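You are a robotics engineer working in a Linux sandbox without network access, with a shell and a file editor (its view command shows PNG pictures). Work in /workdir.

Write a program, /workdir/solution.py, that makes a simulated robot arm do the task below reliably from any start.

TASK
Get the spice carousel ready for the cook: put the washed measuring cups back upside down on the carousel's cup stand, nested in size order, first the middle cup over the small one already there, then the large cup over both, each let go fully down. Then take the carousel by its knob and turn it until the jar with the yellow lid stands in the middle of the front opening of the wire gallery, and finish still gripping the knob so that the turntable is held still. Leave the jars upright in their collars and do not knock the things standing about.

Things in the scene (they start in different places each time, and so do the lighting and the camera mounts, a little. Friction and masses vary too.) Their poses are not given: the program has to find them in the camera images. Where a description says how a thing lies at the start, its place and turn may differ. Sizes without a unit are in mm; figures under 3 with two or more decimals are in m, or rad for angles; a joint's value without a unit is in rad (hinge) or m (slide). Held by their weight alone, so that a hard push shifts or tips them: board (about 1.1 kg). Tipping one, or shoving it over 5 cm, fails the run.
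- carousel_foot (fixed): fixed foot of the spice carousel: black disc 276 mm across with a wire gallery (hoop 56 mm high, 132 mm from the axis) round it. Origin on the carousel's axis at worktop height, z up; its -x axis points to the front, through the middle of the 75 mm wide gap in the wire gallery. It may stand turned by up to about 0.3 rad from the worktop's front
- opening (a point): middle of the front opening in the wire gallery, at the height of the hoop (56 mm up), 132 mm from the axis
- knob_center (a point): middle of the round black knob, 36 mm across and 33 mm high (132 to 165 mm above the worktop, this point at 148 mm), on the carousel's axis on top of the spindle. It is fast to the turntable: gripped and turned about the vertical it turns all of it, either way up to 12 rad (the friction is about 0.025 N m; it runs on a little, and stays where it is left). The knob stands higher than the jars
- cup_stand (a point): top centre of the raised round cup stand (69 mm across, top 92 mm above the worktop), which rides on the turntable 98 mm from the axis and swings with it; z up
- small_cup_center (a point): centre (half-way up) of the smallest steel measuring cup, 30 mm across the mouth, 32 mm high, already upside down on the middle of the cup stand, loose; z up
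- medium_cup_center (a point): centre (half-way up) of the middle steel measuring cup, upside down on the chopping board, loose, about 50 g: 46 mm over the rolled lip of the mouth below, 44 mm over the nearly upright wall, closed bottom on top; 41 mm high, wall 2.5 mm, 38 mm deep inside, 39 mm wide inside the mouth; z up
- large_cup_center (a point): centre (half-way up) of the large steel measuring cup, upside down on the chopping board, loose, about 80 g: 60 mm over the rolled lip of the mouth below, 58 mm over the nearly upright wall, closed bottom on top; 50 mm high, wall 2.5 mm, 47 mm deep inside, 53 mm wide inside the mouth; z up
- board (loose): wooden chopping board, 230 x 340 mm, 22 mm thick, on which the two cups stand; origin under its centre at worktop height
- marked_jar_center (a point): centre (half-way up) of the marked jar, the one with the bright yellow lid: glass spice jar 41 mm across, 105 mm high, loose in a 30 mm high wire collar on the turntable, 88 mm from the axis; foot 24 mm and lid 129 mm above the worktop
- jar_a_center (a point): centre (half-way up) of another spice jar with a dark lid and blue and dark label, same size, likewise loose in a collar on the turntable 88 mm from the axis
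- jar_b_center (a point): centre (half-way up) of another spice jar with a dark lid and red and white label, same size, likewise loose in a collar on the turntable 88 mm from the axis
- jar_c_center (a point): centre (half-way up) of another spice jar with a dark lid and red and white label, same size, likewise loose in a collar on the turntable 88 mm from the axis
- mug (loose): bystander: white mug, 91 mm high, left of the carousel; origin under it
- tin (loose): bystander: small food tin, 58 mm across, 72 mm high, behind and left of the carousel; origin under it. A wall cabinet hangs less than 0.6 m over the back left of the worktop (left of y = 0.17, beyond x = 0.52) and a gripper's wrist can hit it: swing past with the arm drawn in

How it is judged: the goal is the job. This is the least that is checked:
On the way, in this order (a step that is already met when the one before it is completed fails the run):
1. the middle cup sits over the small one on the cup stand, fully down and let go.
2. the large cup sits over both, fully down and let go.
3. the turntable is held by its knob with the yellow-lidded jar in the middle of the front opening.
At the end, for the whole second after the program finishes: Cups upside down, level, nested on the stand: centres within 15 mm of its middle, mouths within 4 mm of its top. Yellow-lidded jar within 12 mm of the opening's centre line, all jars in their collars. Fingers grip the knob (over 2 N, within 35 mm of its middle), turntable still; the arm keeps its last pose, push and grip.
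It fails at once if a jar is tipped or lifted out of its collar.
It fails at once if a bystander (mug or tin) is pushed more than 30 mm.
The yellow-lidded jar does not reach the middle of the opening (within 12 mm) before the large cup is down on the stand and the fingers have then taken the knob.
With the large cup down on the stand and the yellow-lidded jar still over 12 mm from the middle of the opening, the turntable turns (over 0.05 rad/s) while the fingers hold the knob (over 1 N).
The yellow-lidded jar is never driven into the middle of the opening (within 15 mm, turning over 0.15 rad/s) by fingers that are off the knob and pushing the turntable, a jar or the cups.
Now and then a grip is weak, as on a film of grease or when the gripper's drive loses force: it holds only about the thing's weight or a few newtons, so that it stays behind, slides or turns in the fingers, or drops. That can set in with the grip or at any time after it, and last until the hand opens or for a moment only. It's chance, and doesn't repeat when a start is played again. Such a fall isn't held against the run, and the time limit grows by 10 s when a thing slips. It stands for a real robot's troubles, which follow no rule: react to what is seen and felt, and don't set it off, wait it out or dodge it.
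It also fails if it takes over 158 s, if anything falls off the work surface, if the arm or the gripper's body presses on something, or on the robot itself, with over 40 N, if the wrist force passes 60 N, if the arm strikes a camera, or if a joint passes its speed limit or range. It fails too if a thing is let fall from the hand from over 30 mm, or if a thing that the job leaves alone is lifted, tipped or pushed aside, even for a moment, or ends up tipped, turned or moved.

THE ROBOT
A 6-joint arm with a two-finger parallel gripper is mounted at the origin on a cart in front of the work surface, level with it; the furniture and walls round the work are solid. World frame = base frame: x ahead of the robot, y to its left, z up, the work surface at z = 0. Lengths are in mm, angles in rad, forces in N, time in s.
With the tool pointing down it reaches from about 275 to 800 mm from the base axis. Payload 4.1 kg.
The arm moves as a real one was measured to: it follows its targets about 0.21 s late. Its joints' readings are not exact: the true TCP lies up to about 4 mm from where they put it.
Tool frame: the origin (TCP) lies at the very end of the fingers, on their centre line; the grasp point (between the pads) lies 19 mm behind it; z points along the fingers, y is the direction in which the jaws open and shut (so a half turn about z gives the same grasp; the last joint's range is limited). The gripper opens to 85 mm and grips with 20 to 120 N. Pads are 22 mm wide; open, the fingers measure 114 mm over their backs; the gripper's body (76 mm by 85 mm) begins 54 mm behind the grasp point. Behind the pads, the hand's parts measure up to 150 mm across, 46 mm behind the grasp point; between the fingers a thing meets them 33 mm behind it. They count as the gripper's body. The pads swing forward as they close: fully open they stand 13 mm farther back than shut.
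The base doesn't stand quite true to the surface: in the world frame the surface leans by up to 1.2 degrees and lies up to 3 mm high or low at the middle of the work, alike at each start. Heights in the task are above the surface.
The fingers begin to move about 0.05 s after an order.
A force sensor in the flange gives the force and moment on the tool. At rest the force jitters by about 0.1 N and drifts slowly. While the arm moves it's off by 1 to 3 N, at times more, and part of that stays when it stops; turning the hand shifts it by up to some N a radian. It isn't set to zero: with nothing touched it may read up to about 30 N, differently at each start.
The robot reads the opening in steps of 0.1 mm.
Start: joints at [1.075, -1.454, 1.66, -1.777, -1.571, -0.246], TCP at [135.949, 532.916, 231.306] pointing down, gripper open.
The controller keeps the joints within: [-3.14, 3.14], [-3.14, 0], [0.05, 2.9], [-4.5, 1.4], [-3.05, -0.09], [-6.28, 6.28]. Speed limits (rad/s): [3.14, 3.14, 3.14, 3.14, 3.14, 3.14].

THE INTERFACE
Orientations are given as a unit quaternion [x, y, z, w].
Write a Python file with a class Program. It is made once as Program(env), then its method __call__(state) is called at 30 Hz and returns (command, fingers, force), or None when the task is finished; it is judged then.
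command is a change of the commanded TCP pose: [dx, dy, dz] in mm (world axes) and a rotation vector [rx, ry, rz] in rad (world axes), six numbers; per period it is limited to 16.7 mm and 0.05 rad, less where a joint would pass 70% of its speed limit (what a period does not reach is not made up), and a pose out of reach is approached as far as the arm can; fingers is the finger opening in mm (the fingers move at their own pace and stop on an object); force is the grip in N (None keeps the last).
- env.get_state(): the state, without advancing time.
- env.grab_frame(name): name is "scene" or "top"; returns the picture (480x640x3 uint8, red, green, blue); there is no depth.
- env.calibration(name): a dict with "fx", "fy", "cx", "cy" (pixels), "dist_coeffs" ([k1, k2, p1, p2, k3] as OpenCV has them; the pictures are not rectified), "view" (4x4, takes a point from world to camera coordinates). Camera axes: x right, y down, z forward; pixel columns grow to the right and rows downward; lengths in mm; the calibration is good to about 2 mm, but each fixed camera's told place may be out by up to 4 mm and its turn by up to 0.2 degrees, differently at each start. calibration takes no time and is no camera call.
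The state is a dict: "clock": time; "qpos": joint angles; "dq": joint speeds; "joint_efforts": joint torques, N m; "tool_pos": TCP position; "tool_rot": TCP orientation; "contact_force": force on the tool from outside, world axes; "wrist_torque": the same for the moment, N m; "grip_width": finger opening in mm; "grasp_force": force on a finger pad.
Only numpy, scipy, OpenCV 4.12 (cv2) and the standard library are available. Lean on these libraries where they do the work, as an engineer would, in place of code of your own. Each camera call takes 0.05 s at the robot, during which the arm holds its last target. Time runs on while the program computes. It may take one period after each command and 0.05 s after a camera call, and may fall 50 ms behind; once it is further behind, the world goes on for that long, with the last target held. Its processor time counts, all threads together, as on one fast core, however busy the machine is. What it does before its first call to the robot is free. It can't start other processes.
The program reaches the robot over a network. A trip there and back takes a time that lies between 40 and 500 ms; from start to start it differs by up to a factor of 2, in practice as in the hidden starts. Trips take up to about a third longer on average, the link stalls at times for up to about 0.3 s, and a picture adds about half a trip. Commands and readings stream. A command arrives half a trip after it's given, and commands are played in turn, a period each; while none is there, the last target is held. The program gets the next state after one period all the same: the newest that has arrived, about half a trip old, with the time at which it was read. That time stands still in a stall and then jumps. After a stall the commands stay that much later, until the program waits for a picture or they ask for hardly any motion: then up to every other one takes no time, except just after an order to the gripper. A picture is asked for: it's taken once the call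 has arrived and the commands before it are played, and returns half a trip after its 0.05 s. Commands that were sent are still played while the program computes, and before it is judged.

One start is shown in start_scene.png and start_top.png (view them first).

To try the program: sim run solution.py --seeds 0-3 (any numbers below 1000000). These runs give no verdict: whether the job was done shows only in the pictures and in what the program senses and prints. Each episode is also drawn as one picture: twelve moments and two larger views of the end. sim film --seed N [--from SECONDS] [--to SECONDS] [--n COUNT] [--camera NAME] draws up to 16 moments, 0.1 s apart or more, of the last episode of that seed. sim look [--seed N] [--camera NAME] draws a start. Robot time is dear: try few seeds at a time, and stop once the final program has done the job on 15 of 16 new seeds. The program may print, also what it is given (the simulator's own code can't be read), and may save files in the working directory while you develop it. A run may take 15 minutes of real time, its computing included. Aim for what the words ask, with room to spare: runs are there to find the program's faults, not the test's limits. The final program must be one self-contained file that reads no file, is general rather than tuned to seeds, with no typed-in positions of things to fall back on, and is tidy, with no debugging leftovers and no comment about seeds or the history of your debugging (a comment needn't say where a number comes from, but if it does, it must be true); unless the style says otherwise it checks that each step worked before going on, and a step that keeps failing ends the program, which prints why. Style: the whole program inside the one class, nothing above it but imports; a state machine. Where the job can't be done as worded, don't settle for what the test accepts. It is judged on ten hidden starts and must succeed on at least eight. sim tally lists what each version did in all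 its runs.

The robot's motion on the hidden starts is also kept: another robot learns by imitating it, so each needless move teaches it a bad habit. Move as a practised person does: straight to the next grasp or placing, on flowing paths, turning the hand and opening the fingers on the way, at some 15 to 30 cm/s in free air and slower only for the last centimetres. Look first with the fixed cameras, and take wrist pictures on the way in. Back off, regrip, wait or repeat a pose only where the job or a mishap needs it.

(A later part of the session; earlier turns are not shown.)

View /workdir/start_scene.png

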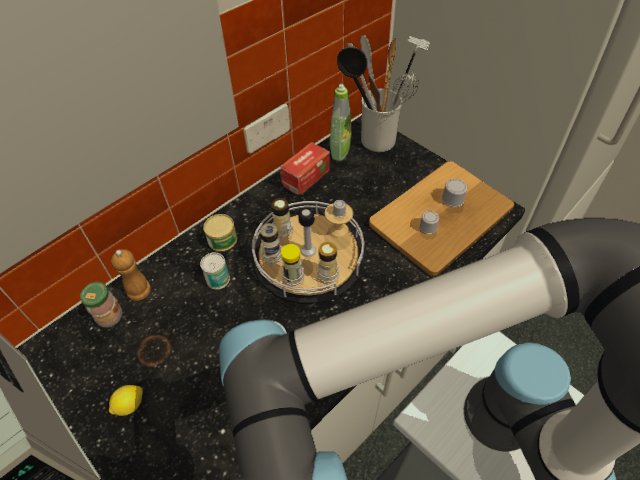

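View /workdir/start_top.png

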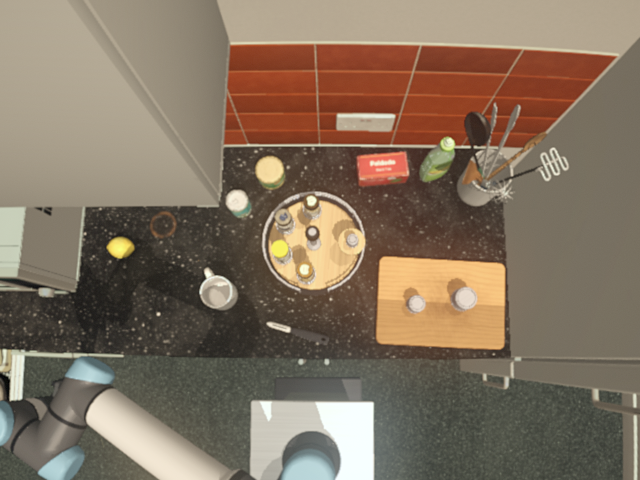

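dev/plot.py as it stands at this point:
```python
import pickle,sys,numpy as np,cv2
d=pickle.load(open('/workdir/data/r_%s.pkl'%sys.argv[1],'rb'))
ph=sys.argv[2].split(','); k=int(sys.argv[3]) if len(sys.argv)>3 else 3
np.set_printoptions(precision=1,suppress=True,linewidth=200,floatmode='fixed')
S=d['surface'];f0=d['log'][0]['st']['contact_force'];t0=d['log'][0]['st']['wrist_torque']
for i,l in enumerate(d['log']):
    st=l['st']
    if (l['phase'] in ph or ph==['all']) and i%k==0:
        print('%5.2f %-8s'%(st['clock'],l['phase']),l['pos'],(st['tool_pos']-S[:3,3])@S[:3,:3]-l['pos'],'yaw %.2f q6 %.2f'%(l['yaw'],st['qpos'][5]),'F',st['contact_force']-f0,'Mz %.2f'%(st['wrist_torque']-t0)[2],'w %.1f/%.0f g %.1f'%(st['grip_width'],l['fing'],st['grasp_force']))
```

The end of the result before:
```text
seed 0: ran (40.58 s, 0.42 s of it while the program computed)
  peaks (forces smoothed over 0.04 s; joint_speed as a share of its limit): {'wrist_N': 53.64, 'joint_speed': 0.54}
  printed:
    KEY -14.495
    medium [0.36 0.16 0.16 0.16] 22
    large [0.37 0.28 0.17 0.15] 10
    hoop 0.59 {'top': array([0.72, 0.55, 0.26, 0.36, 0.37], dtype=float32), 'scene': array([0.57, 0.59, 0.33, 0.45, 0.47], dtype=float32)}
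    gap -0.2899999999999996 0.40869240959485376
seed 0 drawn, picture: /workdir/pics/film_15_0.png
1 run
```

View /workdir/pics/film_15_0.png

```bash
cd /workdir/dev; python3 plot.py -14.495 all 5; cat > pics.py <<'E'
import pickle,sys,numpy as np,cv2
d=pickle.load(open('/workdir/data/r_%s.pkl'%sys.argv[1],'rb'))
T=[]
for p in d['pics'][2:]:
    im=cv2.resize(p['im'][140:320,240:490,::-1],None,fx=2.4,fy=2.4,interpolation=cv2.INTER_CUBIC); cv2.putText(im,'%s %.1f'%(p['phase'],p['st']['clock']),(5,20),0,.7,(255,255,255),2); T.append(im)
while len(T)%3: T.append(T[0]*0)
cv2.imwrite('/workdir/pics/p.png',np.vstack([np.hstack(T[i:i+3]) for i in range(0,len(T),3)]))
E
python3 pics.py -14.495
```

View /workdir/pics/p.png

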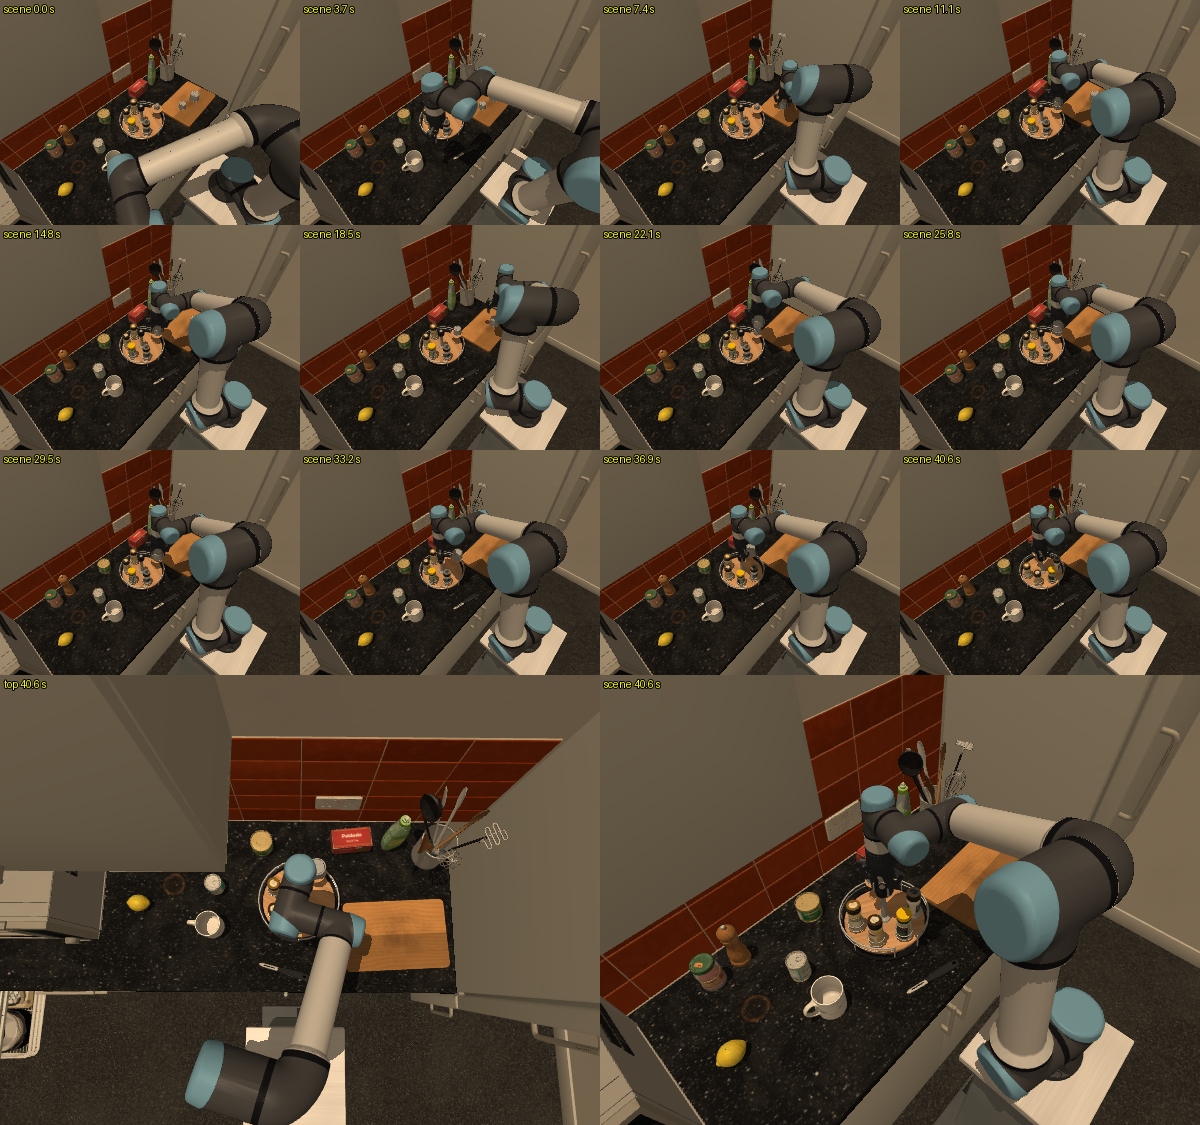

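```text
 0.00 gomedium [138.8 536.8 219.1] [-1.5  1.3 -0.2] yaw -0.25 q6 -0.25 F [0.0 0.0 0.0] Mz 0.00 w 85.3/70 g 0.0
 1.49 gomedium [146.4 530.4 219.9] [-9.1  7.6 -0.9] yaw -0.26 q6 -0.25 F [-0.0 -0.1 -0.1] Mz 0.02 w 85.3/70 g 0.0
 1.66 gomedium [167.7 511.9 222.1] [-30.4  26.2  -3.2] yaw -0.30 q6 -0.25 F [0.2 0.0 0.1] Mz -0.03 w 85.3/70 g 0.0
 1.82 gomedium [199.2 482.6 225.4] [-60.6  54.3  -6.3] yaw -0.35 q6 -0.25 F [-0.1  0.4 -0.1] Mz -0.01 w 70.7/70 g 0.0
 1.99 gomedium [231.8 449.6 228.7] [-86.7  81.9  -8.9] yaw -0.41 q6 -0.26 F [-0.4  1.2 -0.2] Mz -0.01 w 70.0/70 g 0.0
 2.16 gomedium [262.6 414.9 231.8] [-100.8  102.4  -10.3] yaw -0.49 q6 -0.27 F [-1.3  1.0 -0.7] Mz -0.01 w 70.0/70 g 0.0
 2.33 gomedium [291.4 378.5 234.6] [-102.2  114.2  -10.3] yaw -0.59 q6 -0.30 F [0.2 1.6 0.5] Mz -0.00 w 70.0/70 g 0.0
 2.49 gomedium [318.0 340.5 237.1] [-97.2 121.5  -9.5] yaw -0.69 q6 -0.33 F [-0.7  0.2 -0.8] Mz 0.00 w 70.0/70 g 0.0
 2.66 gomedium [342.1 300.7 239.3] [-90.2 127.5  -8.6] yaw -0.80 q6 -0.35 F [ 1.2  0.1 -0.1] Mz -0.03 w 70.0/70 g 0.0
 2.83 gomedium [363.4 259.5 241.0] [-82.0 133.1  -7.4] yaw -0.92 q6 -0.36 F [1.3 0.6 0.3] Mz -0.01 w 70.0/70 g 0.0
 2.99 gomedium [382.0 216.8 242.3] [-73.1 138.3  -6.1] yaw -1.05 q6 -0.37 F [ 1.9 -2.4  0.3] Mz -0.03 w 70.0/70 g 0.0
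 3.16 gomedium [397.6 173.1 243.1] [-63.7 142.9  -4.6] yaw -1.18 q6 -0.37 F [ 2.1 -1.0 -0.9] Mz -0.01 w 70.0/70 g 0.0
 3.33 gomedium [410.5 128.4 243.3] [-54.2 146.9  -2.9] yaw -1.31 q6 -0.36 F [ 4.9 -3.1 -0.5] Mz -0.01 w 70.0/70 g 0.0
 3.49 gomedium [421.0  83.1 242.9] [-45.2 150.1  -1.1] yaw -1.44 q6 -0.35 F [ 4.1 -0.9 -0.9] Mz -0.01 w 70.0/70 g 0.0
 3.66 gomedium [429.7  37.4 241.9] [-37.1 152.4   0.9] yaw -1.57 q6 -0.33 F [ 3.3 -3.3 -1.0] Mz -0.01 w 70.0/70 g 0.0
 3.83 gomedium [436.6  -8.5 240.0] [-30.1 154.0   3.2] yaw -1.70 q6 -0.31 F [ 6.2 -3.7  0.3] Mz -0.03 w 70.0/70 g 0.0
 3.99 gomedium [441.9 -54.6 236.7] [-23.8 155.1   6.2] yaw -1.82 q6 -0.29 F [ 4.5 -2.9  1.0] Mz -0.02 w 70.0/70 g 0.0
 4.16 gomedium [ 445.4 -100.7  231.5] [-17.9 155.7  10.7] yaw -1.93 q6 -0.27 F [ 5.4 -7.9 -0.7] Mz -0.01 w 70.0/70 g 0.0
 4.33 gomedium [ 447.3 -146.4  222.9] [-12.2 155.6  17.6] yaw -2.04 q6 -0.25 F [ 4.0 -5.8  0.2] Mz -0.01 w 70.0/70 g 0.0
 4.49 gomedium [ 447.7 -190.5  208.6] [ -6.7 153.7  29.2] yaw -2.14 q6 -0.22 F [ 5.4 -5.7 -0.7] Mz -0.03 w 70.0/70 g 0.0
 4.66 gomedium [ 447.3 -228.9  182.8] [ -2.2 146.0  50.5] yaw -2.23 q6 -0.19 F [ 5.6 -8.4 -0.3] Mz -0.03 w 70.0/70 g 0.0
 4.83 gomedium [ 447.1 -251.4  142.7] [  0.6 122.8  83.2] yaw -2.31 q6 -0.17 F [ 5.1 -8.1 -1.0] Mz -0.03 w 70.0/70 g 0.0
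 4.99 gomedium [ 447.1 -259.0   96.9] [  1.6  85.7 116.5] yaw -2.37 q6 -0.14 F [ 6.1 -8.8  0.6] Mz -0.00 w 70.0/70 g 0.0
 5.16 gomedium [ 447.0 -260.3   58.8] [  1.6  47.0 132.3] yaw -2.41 q6 -0.11 F [  2.2 -11.0  -1.8] Mz -0.00 w 70.0/70 g 0.0
 5.33 gomedium [ 447.0 -260.3   37.4] [  1.3  19.0 118.8] yaw -2.44 q6 -0.07 F [  3.3 -10.4  -1.0] Mz -0.02 w 70.0/70 g 0.0
 5.49 gomedium [ 447.0 -260.4   32.0] [ 1.1  5.3 81.5] yaw -2.44 q6 -0.03 F [  3.1 -11.5   1.0] Mz -0.03 w 70.0/70 g 0.0
 5.66 close    [ 447.0 -260.4   32.0] [ 0.7  0.9 42.0] yaw -2.44 q6 0.02 F [  3.9 -10.1  -0.1] Mz -0.02 w 70.0/0 g 0.0
 5.83 close    [ 447.0 -260.4   32.0] [ 0.2  0.1 15.6] yaw -2.44 q6 0.05 F [  3.5 -11.3  -0.4] Mz -0.02 w 70.0/0 g 0.0
 5.99 close    [ 447.0 -260.4   32.0] [0.1 0.0 4.1] yaw -2.44 q6 0.06 F [ 3.7 -9.9 -0.1] Mz -0.01 w 70.0/0 g 0.0
 6.69 close    [ 447.0 -260.4   32.0] [ 0.4 -0.3  0.7] yaw -2.44 q6 0.07 F [ 1.0 -8.5 12.4] Mz 0.00 w 44.4/0 g 19.7
 6.86 carry    [ 447.1 -260.3   32.8] [ 0.4 -0.3 -0.1] yaw -2.44 q6 0.07 F [ 0.8 -8.5 12.3] Mz 0.01 w 44.4/0 g 19.7
 7.03 carry    [ 447.2 -260.0   43.9] [  0.2  -0.7 -11.2] yaw -2.44 q6 0.07 F [ 1.2 -8.4 12.2] Mz 0.01 w 44.4/0 g 19.7
 7.19 carry    [ 449.3 -255.7   71.5] [ -1.9  -5.0 -38.8] yaw -2.44 q6 0.07 F [ 1.2 -8.5 12.5] Mz 0.02 w 44.4/0 g 19.7
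 7.36 carry    [ 457.5 -238.9  110.4] [-10.3 -21.5 -77.2] yaw -2.44 q6 0.07 F [  3.3 -10.6  -1.2] Mz -0.01 w 44.4/0 g 20.5
 7.53 carry    [ 471.9 -209.1  142.6] [ -24.8  -50.7 -101.6] yaw -2.44 q6 0.07 F [  3.4 -10.2  -1.8] Mz 0.01 w 44.4/0 g 20.5
 7.69 carry    [ 490.1 -171.8  163.2] [ -41.0  -84.8 -100.3] yaw -2.44 q6 0.08 F [  2.1 -10.6  -1.2] Mz -0.01 w 44.4/0 g 20.5
 7.86 carry    [ 508.6 -133.7  171.4] [ -52.8 -110.5  -75.0] yaw -2.44 q6 0.10 F [  3.8 -11.2   0.4] Mz -0.01 w 44.4/0 g 20.5
 8.03 carry    [ 520.6 -108.8  167.7] [ -52.4 -110.6  -38.2] yaw -2.44 q6 0.15 F [  2.7 -10.9  -1.9] Mz -0.01 w 44.4/0 g 20.5
 8.19 carry    [ 523.7 -102.5  159.4] [-38.9 -83.1  -5.6] yaw -2.44 q6 0.23 F [ 2.7 -9.9  0.1] Mz -0.02 w 44.4/0 g 20.5
 8.36 carry    [ 523.8 -102.5  159.0] [-21.3 -46.4   7.5] yaw -2.44 q6 0.30 F [  2.7 -12.5  -0.0] Mz -0.02 w 44.4/0 g 20.5
 8.53 carry    [ 523.8 -102.5  159.0] [ -8.0 -18.0   8.5] yaw -2.44 q6 0.37 F [ 3.0 -9.1 -1.0] Mz -0.01 w 44.4/0 g 20.5
 9.76 down     [ 523.8 -102.5  159.0] [-0.0  0.0 -0.0] yaw -2.44 q6 0.40 F [  2.7 -11.1  -0.5] Mz -0.01 w 44.4/0 g 20.5
 9.93 down     [ 523.8 -102.5  154.3] [-0.0  0.0  4.6] yaw -2.44 q6 0.40 F [  3.1 -11.0  -0.7] Mz -0.02 w 44.4/0 g 20.5
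10.09 down     [ 523.8 -102.5  140.6] [-0.0  0.0 18.3] yaw -2.44 q6 0.40 F [  2.7 -11.1  -0.4] Mz -0.01 w 44.4/0 g 20.5
10.26 down     [ 523.8 -102.5  137.5] [-0.0  0.0 21.4] yaw -2.44 q6 0.40 F [  2.5 -10.9  -0.4] Mz -0.01 w 44.4/0 g 20.5
10.43 down     [ 523.8 -102.5  136.1] [ 0.0 -0.0 19.1] yaw -2.44 q6 0.40 F [  3.3 -10.5   0.0] Mz -0.02 w 44.4/0 g 20.5
10.59 down     [ 523.8 -102.5  134.8] [-0.0  0.0 10.5] yaw -2.44 q6 0.41 F [  3.4 -10.5  -0.4] Mz -0.00 w 44.4/0 g 20.5
10.76 down     [ 523.8 -102.5  133.5] [-0.0  0.0  5.9] yaw -2.44 q6 0.41 F [  2.6 -11.0  -0.1] Mz -0.00 w 44.4/0 g 20.5
10.93 down     [ 523.8 -102.5  132.1] [-0.0  0.0  4.8] yaw -2.44 q6 0.41 F [  3.1 -10.7  -0.8] Mz -0.03 w 44.4/0 g 20.5
11.09 down     [ 523.8 -102.5  130.8] [-0.0  0.0  4.5] yaw -2.44 q6 0.41 F [  3.1 -10.7  -0.7] Mz -0.02 w 44.4/0 g 20.5
11.26 down     [ 523.8 -102.5  129.5] [-0.0  0.0  4.5] yaw -2.44 q6 0.41 F [  2.6 -11.0  -0.7] Mz 0.00 w 44.4/0 g 20.5
11.43 down     [ 523.8 -102.5  128.1] [-0.0  0.0  4.5] yaw -2.44 q6 0.41 F [  3.0 -10.9  -1.1] Mz -0.02 w 44.4/0 g 20.5
11.59 down     [ 523.8 -102.5  126.8] [-0.0  0.0  4.5] yaw -2.44 q6 0.41 F [  2.9 -10.3  -0.4] Mz -0.03 w 44.4/0 g 20.5
11.76 down     [ 523.8 -102.5  125.5] [-0.0  0.0  4.5] yaw -2.44 q6 0.41 F [  3.2 -10.7  -0.3] Mz -0.01 w 44.4/0 g 20.5
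11.93 down     [ 523.8 -102.5  124.1] [-0.0  0.0  4.5] yaw -2.44 q6 0.41 F [  3.5 -10.7  -0.4] Mz -0.01 w 44.4/0 g 20.5
12.09 down     [ 523.8 -102.5  122.8] [-0.0  0.0  4.5] yaw -2.44 q6 0.41 F [  3.7 -10.5  -0.6] Mz 0.01 w 44.4/0 g 20.5
12.26 down     [ 523.8 -102.5  121.5] [-0.0  0.0  4.5] yaw -2.44 q6 0.41 F [  3.2 -10.1  -0.6] Mz -0.02 w 44.4/0 g 20.5
12.43 down     [ 523.8 -102.5  120.1] [-0.0  0.0  4.5] yaw -2.44 q6 0.41 F [  2.9 -10.1  -0.8] Mz -0.01 w 44.4/0 g 20.5
12.59 down     [ 523.8 -102.5  118.8] [-0.0  0.0  4.5] yaw -2.44 q6 0.41 F [  3.1 -10.1  -0.5] Mz -0.03 w 44.4/0 g 20.5
12.76 down     [ 523.8 -102.5  117.5] [-0.0  0.0  4.5] yaw -2.44 q6 0.41 F [  3.2 -10.3  -0.2] Mz -0.02 w 44.4/0 g 20.5
12.93 down     [ 523.8 -102.5  116.1] [-0.0  0.0  4.5] yaw -2.44 q6 0.41 F [  3.3 -10.7  -0.5] Mz -0.02 w 44.4/0 g 20.5
13.09 down     [ 523.8 -102.5  114.8] [-0.0  0.0  4.5] yaw -2.44 q6 0.41 F [  3.5 -10.4  -0.4] Mz -0.03 w 44.4/0 g 20.5
13.26 down     [ 523.8 -102.5  113.5] [-0.0  0.0  4.5] yaw -2.44 q6 0.41 F [  3.2 -10.7  -0.6] Mz -0.02 w 44.4/0 g 20.5
13.43 down     [ 523.8 -102.5  112.1] [-0.0  0.0  4.5] yaw -2.44 q6 0.41 F [  2.8 -10.4  -0.2] Mz -0.01 w 44.4/0 g 20.5
13.59 down     [ 523.8 -102.5  110.8] [-0.0  0.0  4.5] yaw -2.44 q6 0.41 F [  3.0 -10.6  -0.7] Mz -0.01 w 44.4/0 g 20.5
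13.76 down     [ 523.8 -102.5  109.5] [-0.0  0.0  4.5] yaw -2.44 q6 0.41 F [  3.2 -10.7  -0.7] Mz -0.03 w 44.4/0 g 20.5
13.93 down     [ 523.8 -102.5  108.1] [-0.0  0.0  4.5] yaw -2.44 q6 0.41 F [  2.9 -10.8  -0.2] Mz -0.01 w 44.4/0 g 20.5
14.09 down     [ 523.8 -102.5  106.8] [-0.0  0.0  4.5] yaw -2.44 q6 0.41 F [  2.7 -10.4  -0.4] Mz 0.00 w 44.4/0 g 20.5
14.26 down     [ 523.8 -102.5  105.5] [-0.0  0.0  4.5] yaw -2.44 q6 0.41 F [  2.9 -10.6  -0.6] Mz -0.03 w 44.4/0 g 20.5
14.43 down     [ 523.8 -102.5  104.1] [-0.0  0.0  4.5] yaw -2.44 q6 0.41 F [  3.0 -10.7  -0.6] Mz -0.00 w 44.4/0 g 20.5
14.59 down     [ 523.8 -102.5  102.8] [-0.0  0.0  4.5] yaw -2.44 q6 0.41 F [  3.1 -10.6  -0.8] Mz -0.00 w 44.4/0 g 20.5
14.76 down     [ 523.8 -102.5  101.5] [-0.0  0.0  4.5] yaw -2.44 q6 0.41 F [  3.1 -10.7  -0.7] Mz -0.00 w 44.4/0 g 20.5
14.93 down     [ 523.8 -102.5  100.1] [-0.0  0.0  4.5] yaw -2.44 q6 0.41 F [  3.3 -11.0  -0.8] Mz -0.01 w 44.4/0 g 20.5
15.09 down     [ 523.8 -102.5   98.8] [-0.0  0.0  4.5] yaw -2.44 q6 0.41 F [  2.7 -10.4  -0.2] Mz -0.01 w 44.4/0 g 20.5
15.26 down     [ 523.8 -102.5   98.0] [ 0.0 -0.0  4.0] yaw -2.44 q6 0.41 F [  2.6 -10.8   4.7] Mz 0.00 w 44.4/0 g 20.9
15.43 down     [ 523.8 -102.5   98.0] [ 0.7 -0.3  3.7] yaw -2.44 q6 0.41 F [  2.3 -10.6  17.2] Mz 0.08 w 44.4/0 g 22.1
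15.59 down     [ 523.8 -102.5   98.0] [ 1.4 -0.6  3.4] yaw -2.44 q6 0.41 F [  1.6 -10.7  29.7] Mz 0.13 w 44.4/0 g 23.2
15.76 down     [ 523.8 -102.5   98.0] [ 1.9 -0.8  3.2] yaw -2.44 q6 0.41 F [  2.4 -10.1  36.4] Mz 0.13 w 44.4/0 g 23.8
15.93 open     [ 523.8 -102.5   98.0] [ 2.0 -0.9  3.2] yaw -2.44 q6 0.41 F [ 1.4 -9.9 38.0] Mz 0.19 w 44.4/66 g 24.1
16.09 open     [ 523.8 -102.5   98.0] [ 2.0 -0.9  3.2] yaw -2.44 q6 0.41 F [ 1.2 -9.9 38.8] Mz 0.21 w 44.4/66 g 24.2
16.26 open     [ 523.8 -102.5   98.0] [ 2.0 -0.9  3.2] yaw -2.44 q6 0.41 F [ 1.4 -9.7 38.7] Mz 0.22 w 44.4/66 g 24.2
16.43 golarge  [ 523.8 -102.5  103.4] [ 0.0  0.0 -5.1] yaw -2.44 q6 0.41 F [  2.9 -10.7  -0.3] Mz -0.01 w 61.2/84 g 0.0
16.59 golarge  [ 523.6 -102.8  125.0] [  0.1   0.4 -27.0] yaw -2.44 q6 0.41 F [  3.3 -10.7  -0.3] Mz -0.03 w 66.0/84 g 0.0
16.76 golarge  [ 521.3 -109.6  159.0] [  2.4   7.2 -60.8] yaw -2.44 q6 0.41 F [  3.2 -10.3  -0.4] Mz -0.01 w 72.9/84 g 0.0
16.93 golarge  [ 513.0 -134.2  179.5] [ 10.7  31.7 -77.2] yaw -2.44 q6 0.41 F [  3.8 -10.9  -1.3] Mz -0.03 w 84.0/84 g 0.0
17.09 golarge  [ 498.6 -176.5  187.8] [ 25.0  73.6 -69.1] yaw -2.44 q6 0.41 F [  3.5 -10.7  -0.2] Mz 0.01 w 84.0/84 g 0.0
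17.26 golarge  [ 483.6 -220.6  188.8] [ 38.7 112.2 -42.0] yaw -2.44 q6 0.39 F [  3.3 -10.3  -0.0] Mz -0.01 w 84.0/84 g 0.0
17.43 golarge  [ 468.6 -264.6  185.0] [ 47.3 137.0 -14.6] yaw -2.44 q6 0.35 F [ 2.6 -9.2 -1.0] Mz -0.04 w 84.0/84 g 0.0
17.59 golarge  [ 453.9 -307.8  175.5] [ 50.3 145.0   7.7] yaw -2.44 q6 0.28 F [ 2.9 -9.1 -0.7] Mz -0.02 w 84.0/84 g 0.0
17.76 golarge  [ 440.9 -346.1  155.1] [ 49.2 141.4  32.3] yaw -2.44 q6 0.20 F [  2.4 -10.4  -0.8] Mz -0.01 w 84.0/84 g 0.0
17.93 golarge  [ 434.1 -366.2  119.5] [ 41.3 118.0  66.2] yaw -2.44 q6 0.12 F [ 3.2 -9.1  0.7] Mz 0.01 w 84.0/84 g 0.0
18.09 golarge  [ 432.3 -371.3   76.3] [ 28.4  79.8 102.0] yaw -2.44 q6 0.04 F [  2.0 -11.0   0.9] Mz -0.01 w 84.0/84 g 0.0
18.26 golarge  [ 432.2 -371.7   48.0] [ 15.1  41.0 113.5] yaw -2.44 q6 -0.02 F [  2.6 -11.5   0.2] Mz -0.02 w 84.0/84 g 0.0
18.43 golarge  [ 432.2 -371.7   37.0] [ 6.1 14.8 94.2] yaw -2.44 q6 -0.06 F [  1.7 -10.5   1.6] Mz -0.00 w 84.0/84 g 0.0
18.59 golarge  [ 432.2 -371.7   36.0] [ 2.0  3.5 56.0] yaw -2.44 q6 -0.08 F [  1.7 -10.2   0.5] Mz -0.00 w 84.0/84 g 0.0
18.76 close    [ 432.2 -371.7   36.0] [ 0.6  0.6 24.2] yaw -2.44 q6 -0.09 F [  3.3 -10.7   0.4] Mz -0.03 w 84.0/0 g 0.0
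18.93 close    [ 432.2 -371.7   36.0] [0.1 0.2 7.1] yaw -2.44 q6 -0.09 F [  3.7 -10.7  -0.4] Mz -0.02 w 84.0/0 g 0.0
19.09 close    [ 432.2 -371.7   36.0] [-0.0  0.1  1.6] yaw -2.44 q6 -0.09 F [  3.1 -11.0  -0.4] Mz -0.01 w 72.8/0 g 0.0
19.80 close    [ 432.2 -371.7   36.0] [ 0.3 -0.4  0.8] yaw -2.44 q6 -0.09 F [ 1.4 -7.8 11.5] Mz 0.02 w 59.1/0 g 20.2
19.97 carry    [ 432.2 -371.6   41.2] [ 0.3 -0.5 -4.4] yaw -2.44 q6 -0.09 F [ 1.6 -8.2 11.6] Mz 0.00 w 59.1/0 g 20.2
20.13 carry    [ 433.3 -368.5   61.8] [ -0.8  -3.6 -25.0] yaw -2.44 q6 -0.09 F [ 1.3 -8.1 11.5] Mz -0.01 w 59.1/0 g 20.2
20.30 carry    [ 438.5 -353.1   94.9] [ -6.1 -18.9 -58.0] yaw -2.44 q6 -0.09 F [ 2.6 -9.5  7.4] Mz 0.00 w 59.1/0 g 19.9
20.47 carry    [ 449.1 -322.0  126.7] [-16.9 -49.3 -86.5] yaw -2.44 q6 -0.09 F [  3.0 -10.8  -1.6] Mz -0.00 w 59.1/0 g 21.4
20.63 carry    [ 461.9 -284.4  149.5] [-28.8 -84.5 -93.8] yaw -2.44 q6 -0.08 F [  3.1 -11.9  -2.5] Mz -0.01 w 59.1/0 g 21.4
20.80 carry    [ 475.7 -243.8  165.7] [ -38.3 -113.6  -82.0] yaw -2.44 q6 -0.07 F [  2.2 -12.3  -1.1] Mz -0.00 w 59.1/0 g 21.4
20.97 carry    [ 490.0 -201.6  176.6] [ -43.6 -130.8  -62.0] yaw -2.44 q6 -0.03 F [  3.7 -12.5  -1.8] Mz 0.00 w 59.1/0 g 21.4
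21.13 carry    [ 504.7 -158.6  182.5] [ -46.3 -139.5  -42.5] yaw -2.44 q6 0.03 F [ 3.4 -9.7 -0.2] Mz -0.04 w 59.1/0 g 21.4
21.30 carry    [ 516.6 -123.6  182.2] [ -44.9 -135.5  -23.6] yaw -2.44 q6 0.10 F [ 2.3 -9.4 -1.3] Mz -0.00 w 59.1/0 g 21.4
21.47 carry    [ 523.0 -104.7  176.4] [ -37.2 -112.9   -4.7] yaw -2.44 q6 0.18 F [  3.0 -12.0  -0.5] Mz -0.02 w 59.1/0 g 21.4
21.63 carry    [ 523.8 -102.5  172.0] [-23.7 -72.9   7.4] yaw -2.44 q6 0.26 F [  3.4 -10.0  -1.0] Mz -0.02 w 59.1/0 g 21.4
21.80 carry    [ 523.8 -102.5  172.0] [-11.3 -35.9   9.5] yaw -2.44 q6 0.33 F [ 3.5 -9.8 -0.4] Mz 0.00 w 59.1/0 g 21.4
23.03 down     [ 523.8 -102.5  172.0] [-0.0  0.0 -0.1] yaw -2.44 q6 0.40 F [  3.1 -10.5  -0.8] Mz -0.01 w 59.1/0 g 21.4
23.20 down     [ 523.8 -102.5  171.7] [-0.0  0.0  0.2] yaw -2.44 q6 0.40 F [  3.1 -10.5  -0.7] Mz -0.02 w 59.1/0 g 21.4
23.37 down     [ 523.8 -102.5  161.5] [-0.0  0.0 10.4] yaw -2.44 q6 0.40 F [  3.2 -10.5  -0.6] Mz -0.02 w 59.1/0 g 21.4
23.53 down     [ 523.8 -102.5  151.3] [-0.0  0.0 20.6] yaw -2.44 q6 0.40 F [  3.0 -10.4  -0.8] Mz 0.00 w 59.1/0 g 21.4
23.70 down     [ 523.8 -102.5  149.9] [ 0.0  0.0 21.4] yaw -2.44 q6 0.40 F [  2.6 -10.6   0.0] Mz -0.01 w 59.1/0 g 21.4
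23.87 down     [ 523.8 -102.5  148.6] [ 0.1 -0.0 15.8] yaw -2.44 q6 0.40 F [  2.9 -10.5  -0.4] Mz -0.01 w 59.1/0 g 21.4
24.03 down     [ 523.8 -102.5  147.3] [-0.1  0.0  7.9] yaw -2.44 q6 0.40 F [  2.9 -10.6  -1.4] Mz -0.02 w 59.1/0 g 21.4
24.20 down     [ 523.8 -102.5  145.9] [-0.1  0.0  5.2] yaw -2.44 q6 0.41 F [  3.4 -10.7  -0.5] Mz -0.02 w 59.1/0 g 21.4
24.37 down     [ 523.8 -102.5  144.6] [-0.1  0.0  4.6] yaw -2.44 q6 0.41 F [  3.2 -10.6  -0.3] Mz -0.01 w 59.1/0 g 21.4
24.53 down     [ 523.8 -102.5  143.3] [-0.0  0.0  4.5] yaw -2.44 q6 0.41 F [  2.9 -10.8  -0.3] Mz -0.02 w 59.1/0 g 21.4
24.70 down     [ 523.8 -102.5  141.9] [-0.0  0.0  4.5] yaw -2.44 q6 0.41 F [  2.6 -10.3  -0.7] Mz -0.01 w 59.1/0 g 21.4
24.87 down     [ 523.8 -102.5  140.6] [-0.0  0.0  4.4] yaw -2.44 q6 0.41 F [  2.8 -10.4  -0.7] Mz -0.01 w 59.1/0 g 21.4
25.03 down     [ 523.8 -102.5  139.3] [-0.0  0.0  4.4] yaw -2.44 q6 0.41 F [  3.2 -10.5  -0.9] Mz 0.01 w 59.1/0 g 21.4
25.20 down     [ 523.8 -102.5  137.9] [-0.1  0.0  4.4] yaw -2.44 q6 0.41 F [  3.1 -10.6  -0.7] Mz -0.00 w 59.1/0 g 21.4
25.37 down     [ 523.8 -102.5  136.6] [-0.1  0.0  4.4] yaw -2.44 q6 0.41 F [  2.9 -10.5  -0.6] Mz -0.02 w 59.1/0 g 21.4
25.53 down     [ 523.8 -102.5  135.3] [-0.1  0.0  4.4] yaw -2.44 q6 0.41 F [  3.0 -10.7  -0.4] Mz -0.03 w 59.1/0 g 21.4
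25.70 down     [ 523.8 -102.5  133.9] [-0.0  0.0  4.5] yaw -2.44 q6 0.41 F [  2.9 -10.8  -0.1] Mz 0.01 w 59.1/0 g 21.4
25.87 down     [ 523.8 -102.5  132.6] [-0.1  0.0  4.4] yaw -2.44 q6 0.41 F [  3.0 -10.6  -0.4] Mz -0.02 w 59.1/0 g 21.4
26.03 down     [ 523.8 -102.5  131.3] [-0.0  0.0  4.5] yaw -2.44 q6 0.41 F [  3.2 -10.7   0.1] Mz -0.02 w 59.1/0 g 21.4
26.20 down     [ 523.8 -102.5  129.9] [-0.1  0.0  4.4] yaw -2.44 q6 0.41 F [  2.8 -11.0  -0.8] Mz -0.01 w 59.1/0 g 21.4
26.37 down     [ 523.8 -102.5  128.6] [-0.1  0.0  4.5] yaw -2.44 q6 0.41 F [  3.0 -11.2  -0.7] Mz 0.01 w 59.1/0 g 21.4
26.53 down     [ 523.8 -102.5  127.3] [-0.1  0.0  4.5] yaw -2.44 q6 0.41 F [  3.1 -10.6  -0.7] Mz -0.02 w 59.1/0 g 21.4
26.70 down     [ 523.8 -102.5  125.9] [-0.1  0.0  4.4] yaw -2.44 q6 0.41 F [  2.8 -10.5  -0.9] Mz 0.00 w 59.1/0 g 21.4
26.87 down     [ 523.8 -102.5  124.6] [-0.0  0.0  4.5] yaw -2.44 q6 0.41 F [  2.5 -10.9  -0.8] Mz 0.01 w 59.1/0 g 21.4
26.92 down     [ 523.8 -102.5  123.3] [-0.1  0.0  5.4] yaw -2.44 q6 0.41 F [  3.0 -10.7  -0.8] Mz -0.02 w 59.1/0 g 21.4
27.20 down     [ 523.8 -102.5  121.9] [-0.1  0.0  4.5] yaw -2.44 q6 0.41 F [  2.9 -10.7  -0.6] Mz -0.02 w 59.1/0 g 21.4
27.37 down     [ 523.8 -102.5  120.6] [-0.1  0.0  5.2] yaw -2.44 q6 0.41 F [  3.4 -10.5  -1.0] Mz -0.01 w 59.1/0 g 21.4
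27.53 down     [ 523.8 -102.5  119.3] [-0.0  0.0  5.8] yaw -2.44 q6 0.41 F [  3.4 -10.4  -0.4] Mz -0.03 w 59.1/0 g 21.4
27.70 down     [ 523.8 -102.5  117.9] [-0.1  0.0  6.0] yaw -2.44 q6 0.41 F [  3.1 -10.5  -0.8] Mz -0.00 w 59.1/0 g 21.4
27.87 down     [ 523.8 -102.5  116.6] [-0.1  0.0  6.0] yaw -2.44 q6 0.41 F [  2.8 -10.8  -0.5] Mz -0.01 w 59.1/0 g 21.4
28.03 down     [ 523.8 -102.5  115.3] [-0.1  0.0  6.1] yaw -2.44 q6 0.41 F [  3.0 -10.4  -0.1] Mz -0.00 w 59.1/0 g 21.4
28.20 down     [ 523.8 -102.5  113.9] [-0.1  0.0  6.0] yaw -2.44 q6 0.41 F [  2.8 -10.5  -1.0] Mz -0.00 w 59.1/0 g 21.4
28.37 down     [ 523.8 -102.5  112.6] [-0.1  0.0  6.0] yaw -2.44 q6 0.41 F [  2.9 -10.4  -0.4] Mz -0.02 w 59.1/0 g 21.4
28.53 down     [ 523.8 -102.5  111.3] [-0.1  0.0  6.1] yaw -2.44 q6 0.41 F [  3.3 -10.7  -0.5] Mz -0.02 w 59.1/0 g 21.4
28.70 down     [ 523.8 -102.5  109.9] [-0.1  0.0  6.1] yaw -2.44 q6 0.41 F [  3.5 -10.4  -0.4] Mz -0.00 w 59.1/0 g 21.4
28.87 down     [ 523.8 -102.5  108.6] [-0.1  0.0  6.1] yaw -2.44 q6 0.41 F [  2.9 -10.1  -0.5] Mz -0.02 w 59.1/0 g 21.4
29.03 down     [ 523.8 -102.5  107.3] [-0.1  0.0  6.0] yaw -2.44 q6 0.41 F [  3.1 -10.5  -0.5] Mz -0.01 w 59.1/0 g 21.4
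29.20 down     [ 523.8 -102.5  105.9] [-0.1  0.0  6.1] yaw -2.44 q6 0.41 F [  3.1 -11.1  -0.5] Mz -0.02 w 59.1/0 g 21.4
29.37 down     [ 523.8 -102.5  104.6] [-0.1  0.0  6.1] yaw -2.44 q6 0.41 F [  3.1 -10.8  -0.4] Mz -0.02 w 59.1/0 g 21.4
29.53 down     [ 523.8 -102.5  103.3] [-0.1  0.0  6.1] yaw -2.44 q6 0.41 F [  2.8 -10.1  -1.2] Mz -0.01 w 59.1/0 g 21.4
29.70 down     [ 523.8 -102.5  101.9] [-0.1  0.0  6.0] yaw -2.44 q6 0.41 F [  3.5 -10.6  -1.3] Mz -0.00 w 59.1/0 g 21.4
29.87 down     [ 523.8 -102.5  101.9] [-0.1  0.0  4.7] yaw -2.44 q6 0.41 F [  3.0 -10.3  -0.7] Mz -0.01 w 59.1/0 g 21.4
30.03 down     [ 523.8 -102.5  101.9] [ 0.1 -0.0  3.6] yaw -2.44 q6 0.41 F [  2.6 -10.7   6.1] Mz 0.02 w 59.1/0 g 21.6
30.15 down     [ 523.8 -102.5  101.9] [ 0.6 -0.2  3.4] yaw -2.44 q6 0.41 F [  1.8 -10.6  15.4] Mz 0.11 w 59.1/0 g 22.0
30.37 down     [ 523.8 -102.5  101.9] [ 1.4 -0.6  3.0] yaw -2.44 q6 0.41 F [  1.3 -10.0  30.5] Mz 0.22 w 59.1/0 g 22.7
30.53 open     [ 523.8 -102.5  101.9] [ 1.7 -0.7  2.9] yaw -2.44 q6 0.41 F [  1.1 -10.0  34.8] Mz 0.25 w 59.1/80 g 22.8
30.70 open     [ 523.8 -102.5  101.9] [ 1.8 -0.8  2.9] yaw -2.44 q6 0.41 F [ 1.2 -9.9 35.3] Mz 0.21 w 59.1/80 g 22.9
30.87 toknob   [ 523.8 -102.5  103.6] [ 0.7 -0.3 -0.3] yaw -2.45 q6 0.41 F [  2.2 -10.3  -0.4] Mz -0.02 w 65.0/80 g 0.0
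31.03 toknob   [ 523.8 -102.4  115.1] [ -0.0   0.0 -13.1] yaw -2.52 q6 0.41 F [  2.8 -10.8   0.1] Mz -0.01 w 80.0/80 g 0.0
31.20 toknob   [ 523.8 -102.2  140.7] [ -0.1  -0.2 -38.7] yaw -2.66 q6 0.41 F [  3.1 -10.7   0.2] Mz -0.01 w 80.0/80 g 0.0
31.37 toknob   [525.1 -99.0 175.7] [ -1.4  -3.4 -72.5] yaw -2.85 q6 0.41 F [  2.7 -10.8  -0.4] Mz -0.00 w 80.0/80 g 0.0
31.53 toknob   [530.1 -85.7 197.5] [ -6.4 -16.7 -86.2] yaw -3.07 q6 0.47 F [  3.4 -10.5   0.2] Mz -0.00 w 80.0/80 g 0.0
31.70 toknob   [541.5 -55.4 207.5] [-17.5 -46.8 -76.1] yaw -3.30 q6 0.58 F [  2.0 -10.9  -0.7] Mz 0.00 w 80.0/80 g 0.0
31.87 toknob   [552.7 -25.6 203.9] [-27.4 -74.5 -42.5] yaw -3.52 q6 0.74 F [  0.5 -11.0  -0.6] Mz 0.01 w 80.0/80 g 0.0
32.03 toknob   [558.0 -11.6 187.9] [-28.9 -78.6  -1.0] yaw -3.72 q6 0.97 F [ -0.5 -12.3   0.8] Mz -0.01 w 80.0/80 g 0.0
32.20 toknob   [559.1  -8.5 159.8] [-21.3 -58.5  41.8] yaw -3.88 q6 1.23 F [ -1.5 -12.8  -0.2] Mz 0.01 w 80.0/80 g 0.0
32.37 toknob   [559.2  -8.4 142.3] [-10.8 -30.3  61.4] yaw -3.99 q6 1.52 F [ -2.9 -12.5   0.9] Mz 0.01 w 80.0/80 g 0.0
32.53 toknob   [559.2  -8.4 138.0] [ -3.7 -11.1  54.9] yaw -4.01 q6 1.76 F [ -3.6 -10.8   0.8] Mz 0.03 w 80.0/80 g 0.0
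32.70 toknob   [559.2  -8.4 138.0] [-0.8 -3.0 32.5] yaw -4.01 q6 1.95 F [ -3.8 -10.5   0.5] Mz 0.02 w 80.0/80 g 0.0
32.87 toknob   [559.2  -8.4 138.0] [-0.1 -0.7 12.7] yaw -4.01 q6 2.08 F [ -4.9 -11.5  -1.0] Mz 0.02 w 80.0/80 g 0.0
33.03 toknob   [559.2  -8.4 138.0] [-0.1 -0.1  3.3] yaw -4.01 q6 2.15 F [ -5.9 -10.4  -0.2] Mz 0.03 w 80.0/80 g 0.0
33.20 toknob   [559.2  -8.4 138.0] [-0.0 -0.0  0.7] yaw -4.01 q6 2.16 F [ -5.5 -10.3   0.3] Mz 0.03 w 80.0/80 g 0.0
33.37 knob     [559.2  -8.4 138.0] [-0.0  0.0  0.2] yaw -4.01 q6 2.17 F [ -5.5 -10.5   0.3] Mz 0.02 w 80.0/0 g 0.0
33.53 knob     [559.2  -8.4 138.0] [-0.0  0.0  0.0] yaw -4.01 q6 2.17 F [ -5.6 -10.3   0.2] Mz 0.04 w 80.0/0 g 0.0
33.70 knob     [559.2  -8.4 138.0] [-0.0  0.0  0.0] yaw -4.01 q6 2.17 F [ -5.4 -10.2   0.3] Mz 0.03 w 69.8/0 g 0.0
33.87 knob     [559.2  -8.4 138.0] [-0.0  0.0  0.0] yaw -4.01 q6 2.17 F [ -5.8 -10.2   0.1] Mz 0.02 w 45.2/0 g 0.0
34.03 knob     [559.2  -8.4 138.0] [ 0.9 -1.0  0.5] yaw -4.01 q6 2.17 F [  4.6 -19.7  -1.9] Mz -0.10 w 35.1/0 g 28.3
34.20 knob     [559.2  -8.4 138.0] [ 0.9 -1.0  0.5] yaw -4.01 q6 2.17 F [  5.0 -19.6  -1.9] Mz -0.09 w 35.1/0 g 28.3
34.37 knob     [559.2  -8.4 138.0] [ 0.9 -1.1  0.5] yaw -4.01 q6 2.17 F [  5.0 -19.8  -1.7] Mz -0.10 w 35.1/0 g 28.3
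34.53 knob     [559.2  -8.4 138.0] [ 0.9 -1.0  0.5] yaw -4.01 q6 2.17 F [  4.7 -19.8  -1.9] Mz -0.11 w 35.1/0 g 28.3
34.70 knob     [559.2  -8.4 138.0] [ 0.9 -1.0  0.5] yaw -4.01 q6 2.17 F [  5.0 -19.6  -1.9] Mz -0.09 w 35.1/0 g 28.3
35.41 turn     [559.2  -8.4 138.0] [ 0.9 -1.0  0.5] yaw -3.99 q6 2.17 F [  4.8 -19.6  -1.6] Mz -0.10 w 35.1/0 g 28.3
35.58 turn     [559.2  -8.4 138.0] [ 0.9 -1.0  0.5] yaw -3.94 q6 2.17 F [  4.7 -19.6  -1.7] Mz -0.07 w 35.1/0 g 28.3
35.74 turn     [559.2  -8.4 138.0] [ 0.9 -1.0  0.5] yaw -3.87 q6 2.17 F [  4.8 -19.9  -2.2] Mz -0.14 w 35.1/0 g 28.3
35.91 turn     [559.2  -8.4 138.0] [ 0.9 -1.1  0.5] yaw -3.77 q6 2.15 F [  5.3 -20.5  -2.0] Mz -0.15 w 35.1/0 g 28.3
36.08 turn     [559.2  -8.4 138.0] [ 0.9 -1.1  0.5] yaw -3.65 q6 2.11 F [  7.2 -20.9  -2.4] Mz -0.16 w 35.1/0 g 28.3
36.24 turn     [559.2  -8.4 138.0] [ 1.1 -1.3  0.6] yaw -3.53 q6 2.05 F [  9.2 -22.8  -4.6] Mz -0.19 w 35.1/0 g 28.2
36.41 turn     [559.2  -8.4 138.0] [ 1.2 -1.4  0.6] yaw -3.40 q6 1.96 F [ 13.0 -23.5  -7.2] Mz -0.22 w 35.1/0 g 28.2
36.58 turn     [559.2  -8.4 138.0] [ 1.4 -1.6  0.6] yaw -3.27 q6 1.85 F [ 18.4 -25.9  -8.6] Mz -0.27 w 35.1/0 g 28.1
36.74 turn     [559.2  -8.4 138.0] [ 1.7 -1.7  0.6] yaw -3.15 q6 1.73 F [ 23.6 -27.7 -11.8] Mz -0.32 w 35.1/0 g 28.2
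36.91 turn     [559.2  -8.4 138.0] [ 1.9 -1.9  0.6] yaw -3.04 q6 1.60 F [ 31.0 -29.3 -15.0] Mz -0.38 w 35.1/0 g 28.3
37.08 turn     [559.2  -8.4 138.0] [ 2.3 -1.9  0.6] yaw -2.95 q6 1.47 F [ 36.6 -30.4 -17.6] Mz -0.45 w 35.1/0 g 28.4
37.24 turn     [559.2  -8.4 138.0] [ 2.6 -1.9  0.5] yaw -2.88 q6 1.35 F [ 42.4 -28.7 -21.9] Mz -0.51 w 35.1/0 g 28.5
37.41 turn     [559.2  -8.4 138.0] [ 2.8 -1.2  0.5] yaw -2.84 q6 1.24 F [ 47.8 -20.2 -22.5] Mz -0.45 w 35.1/0 g 28.8
37.58 turn     [559.2  -8.4 138.0] [ 2.9 -0.5  0.5] yaw -2.83 q6 1.14 F [ 48.8 -15.8 -22.7] Mz -0.43 w 35.1/0 g 29.1
37.74 turn     [559.2  -8.4 138.0] [ 2.9 -0.1  0.5] yaw -2.83 q6 1.06 F [ 49.0 -12.4 -21.4] Mz -0.41 w 35.1/0 g 29.1
37.91 turn     [559.2  -8.4 138.0] [2.8 0.1 0.5] yaw -2.83 q6 1.01 F [ 48.6 -10.5 -21.0] Mz -0.42 w 35.1/0 g 29.2
```

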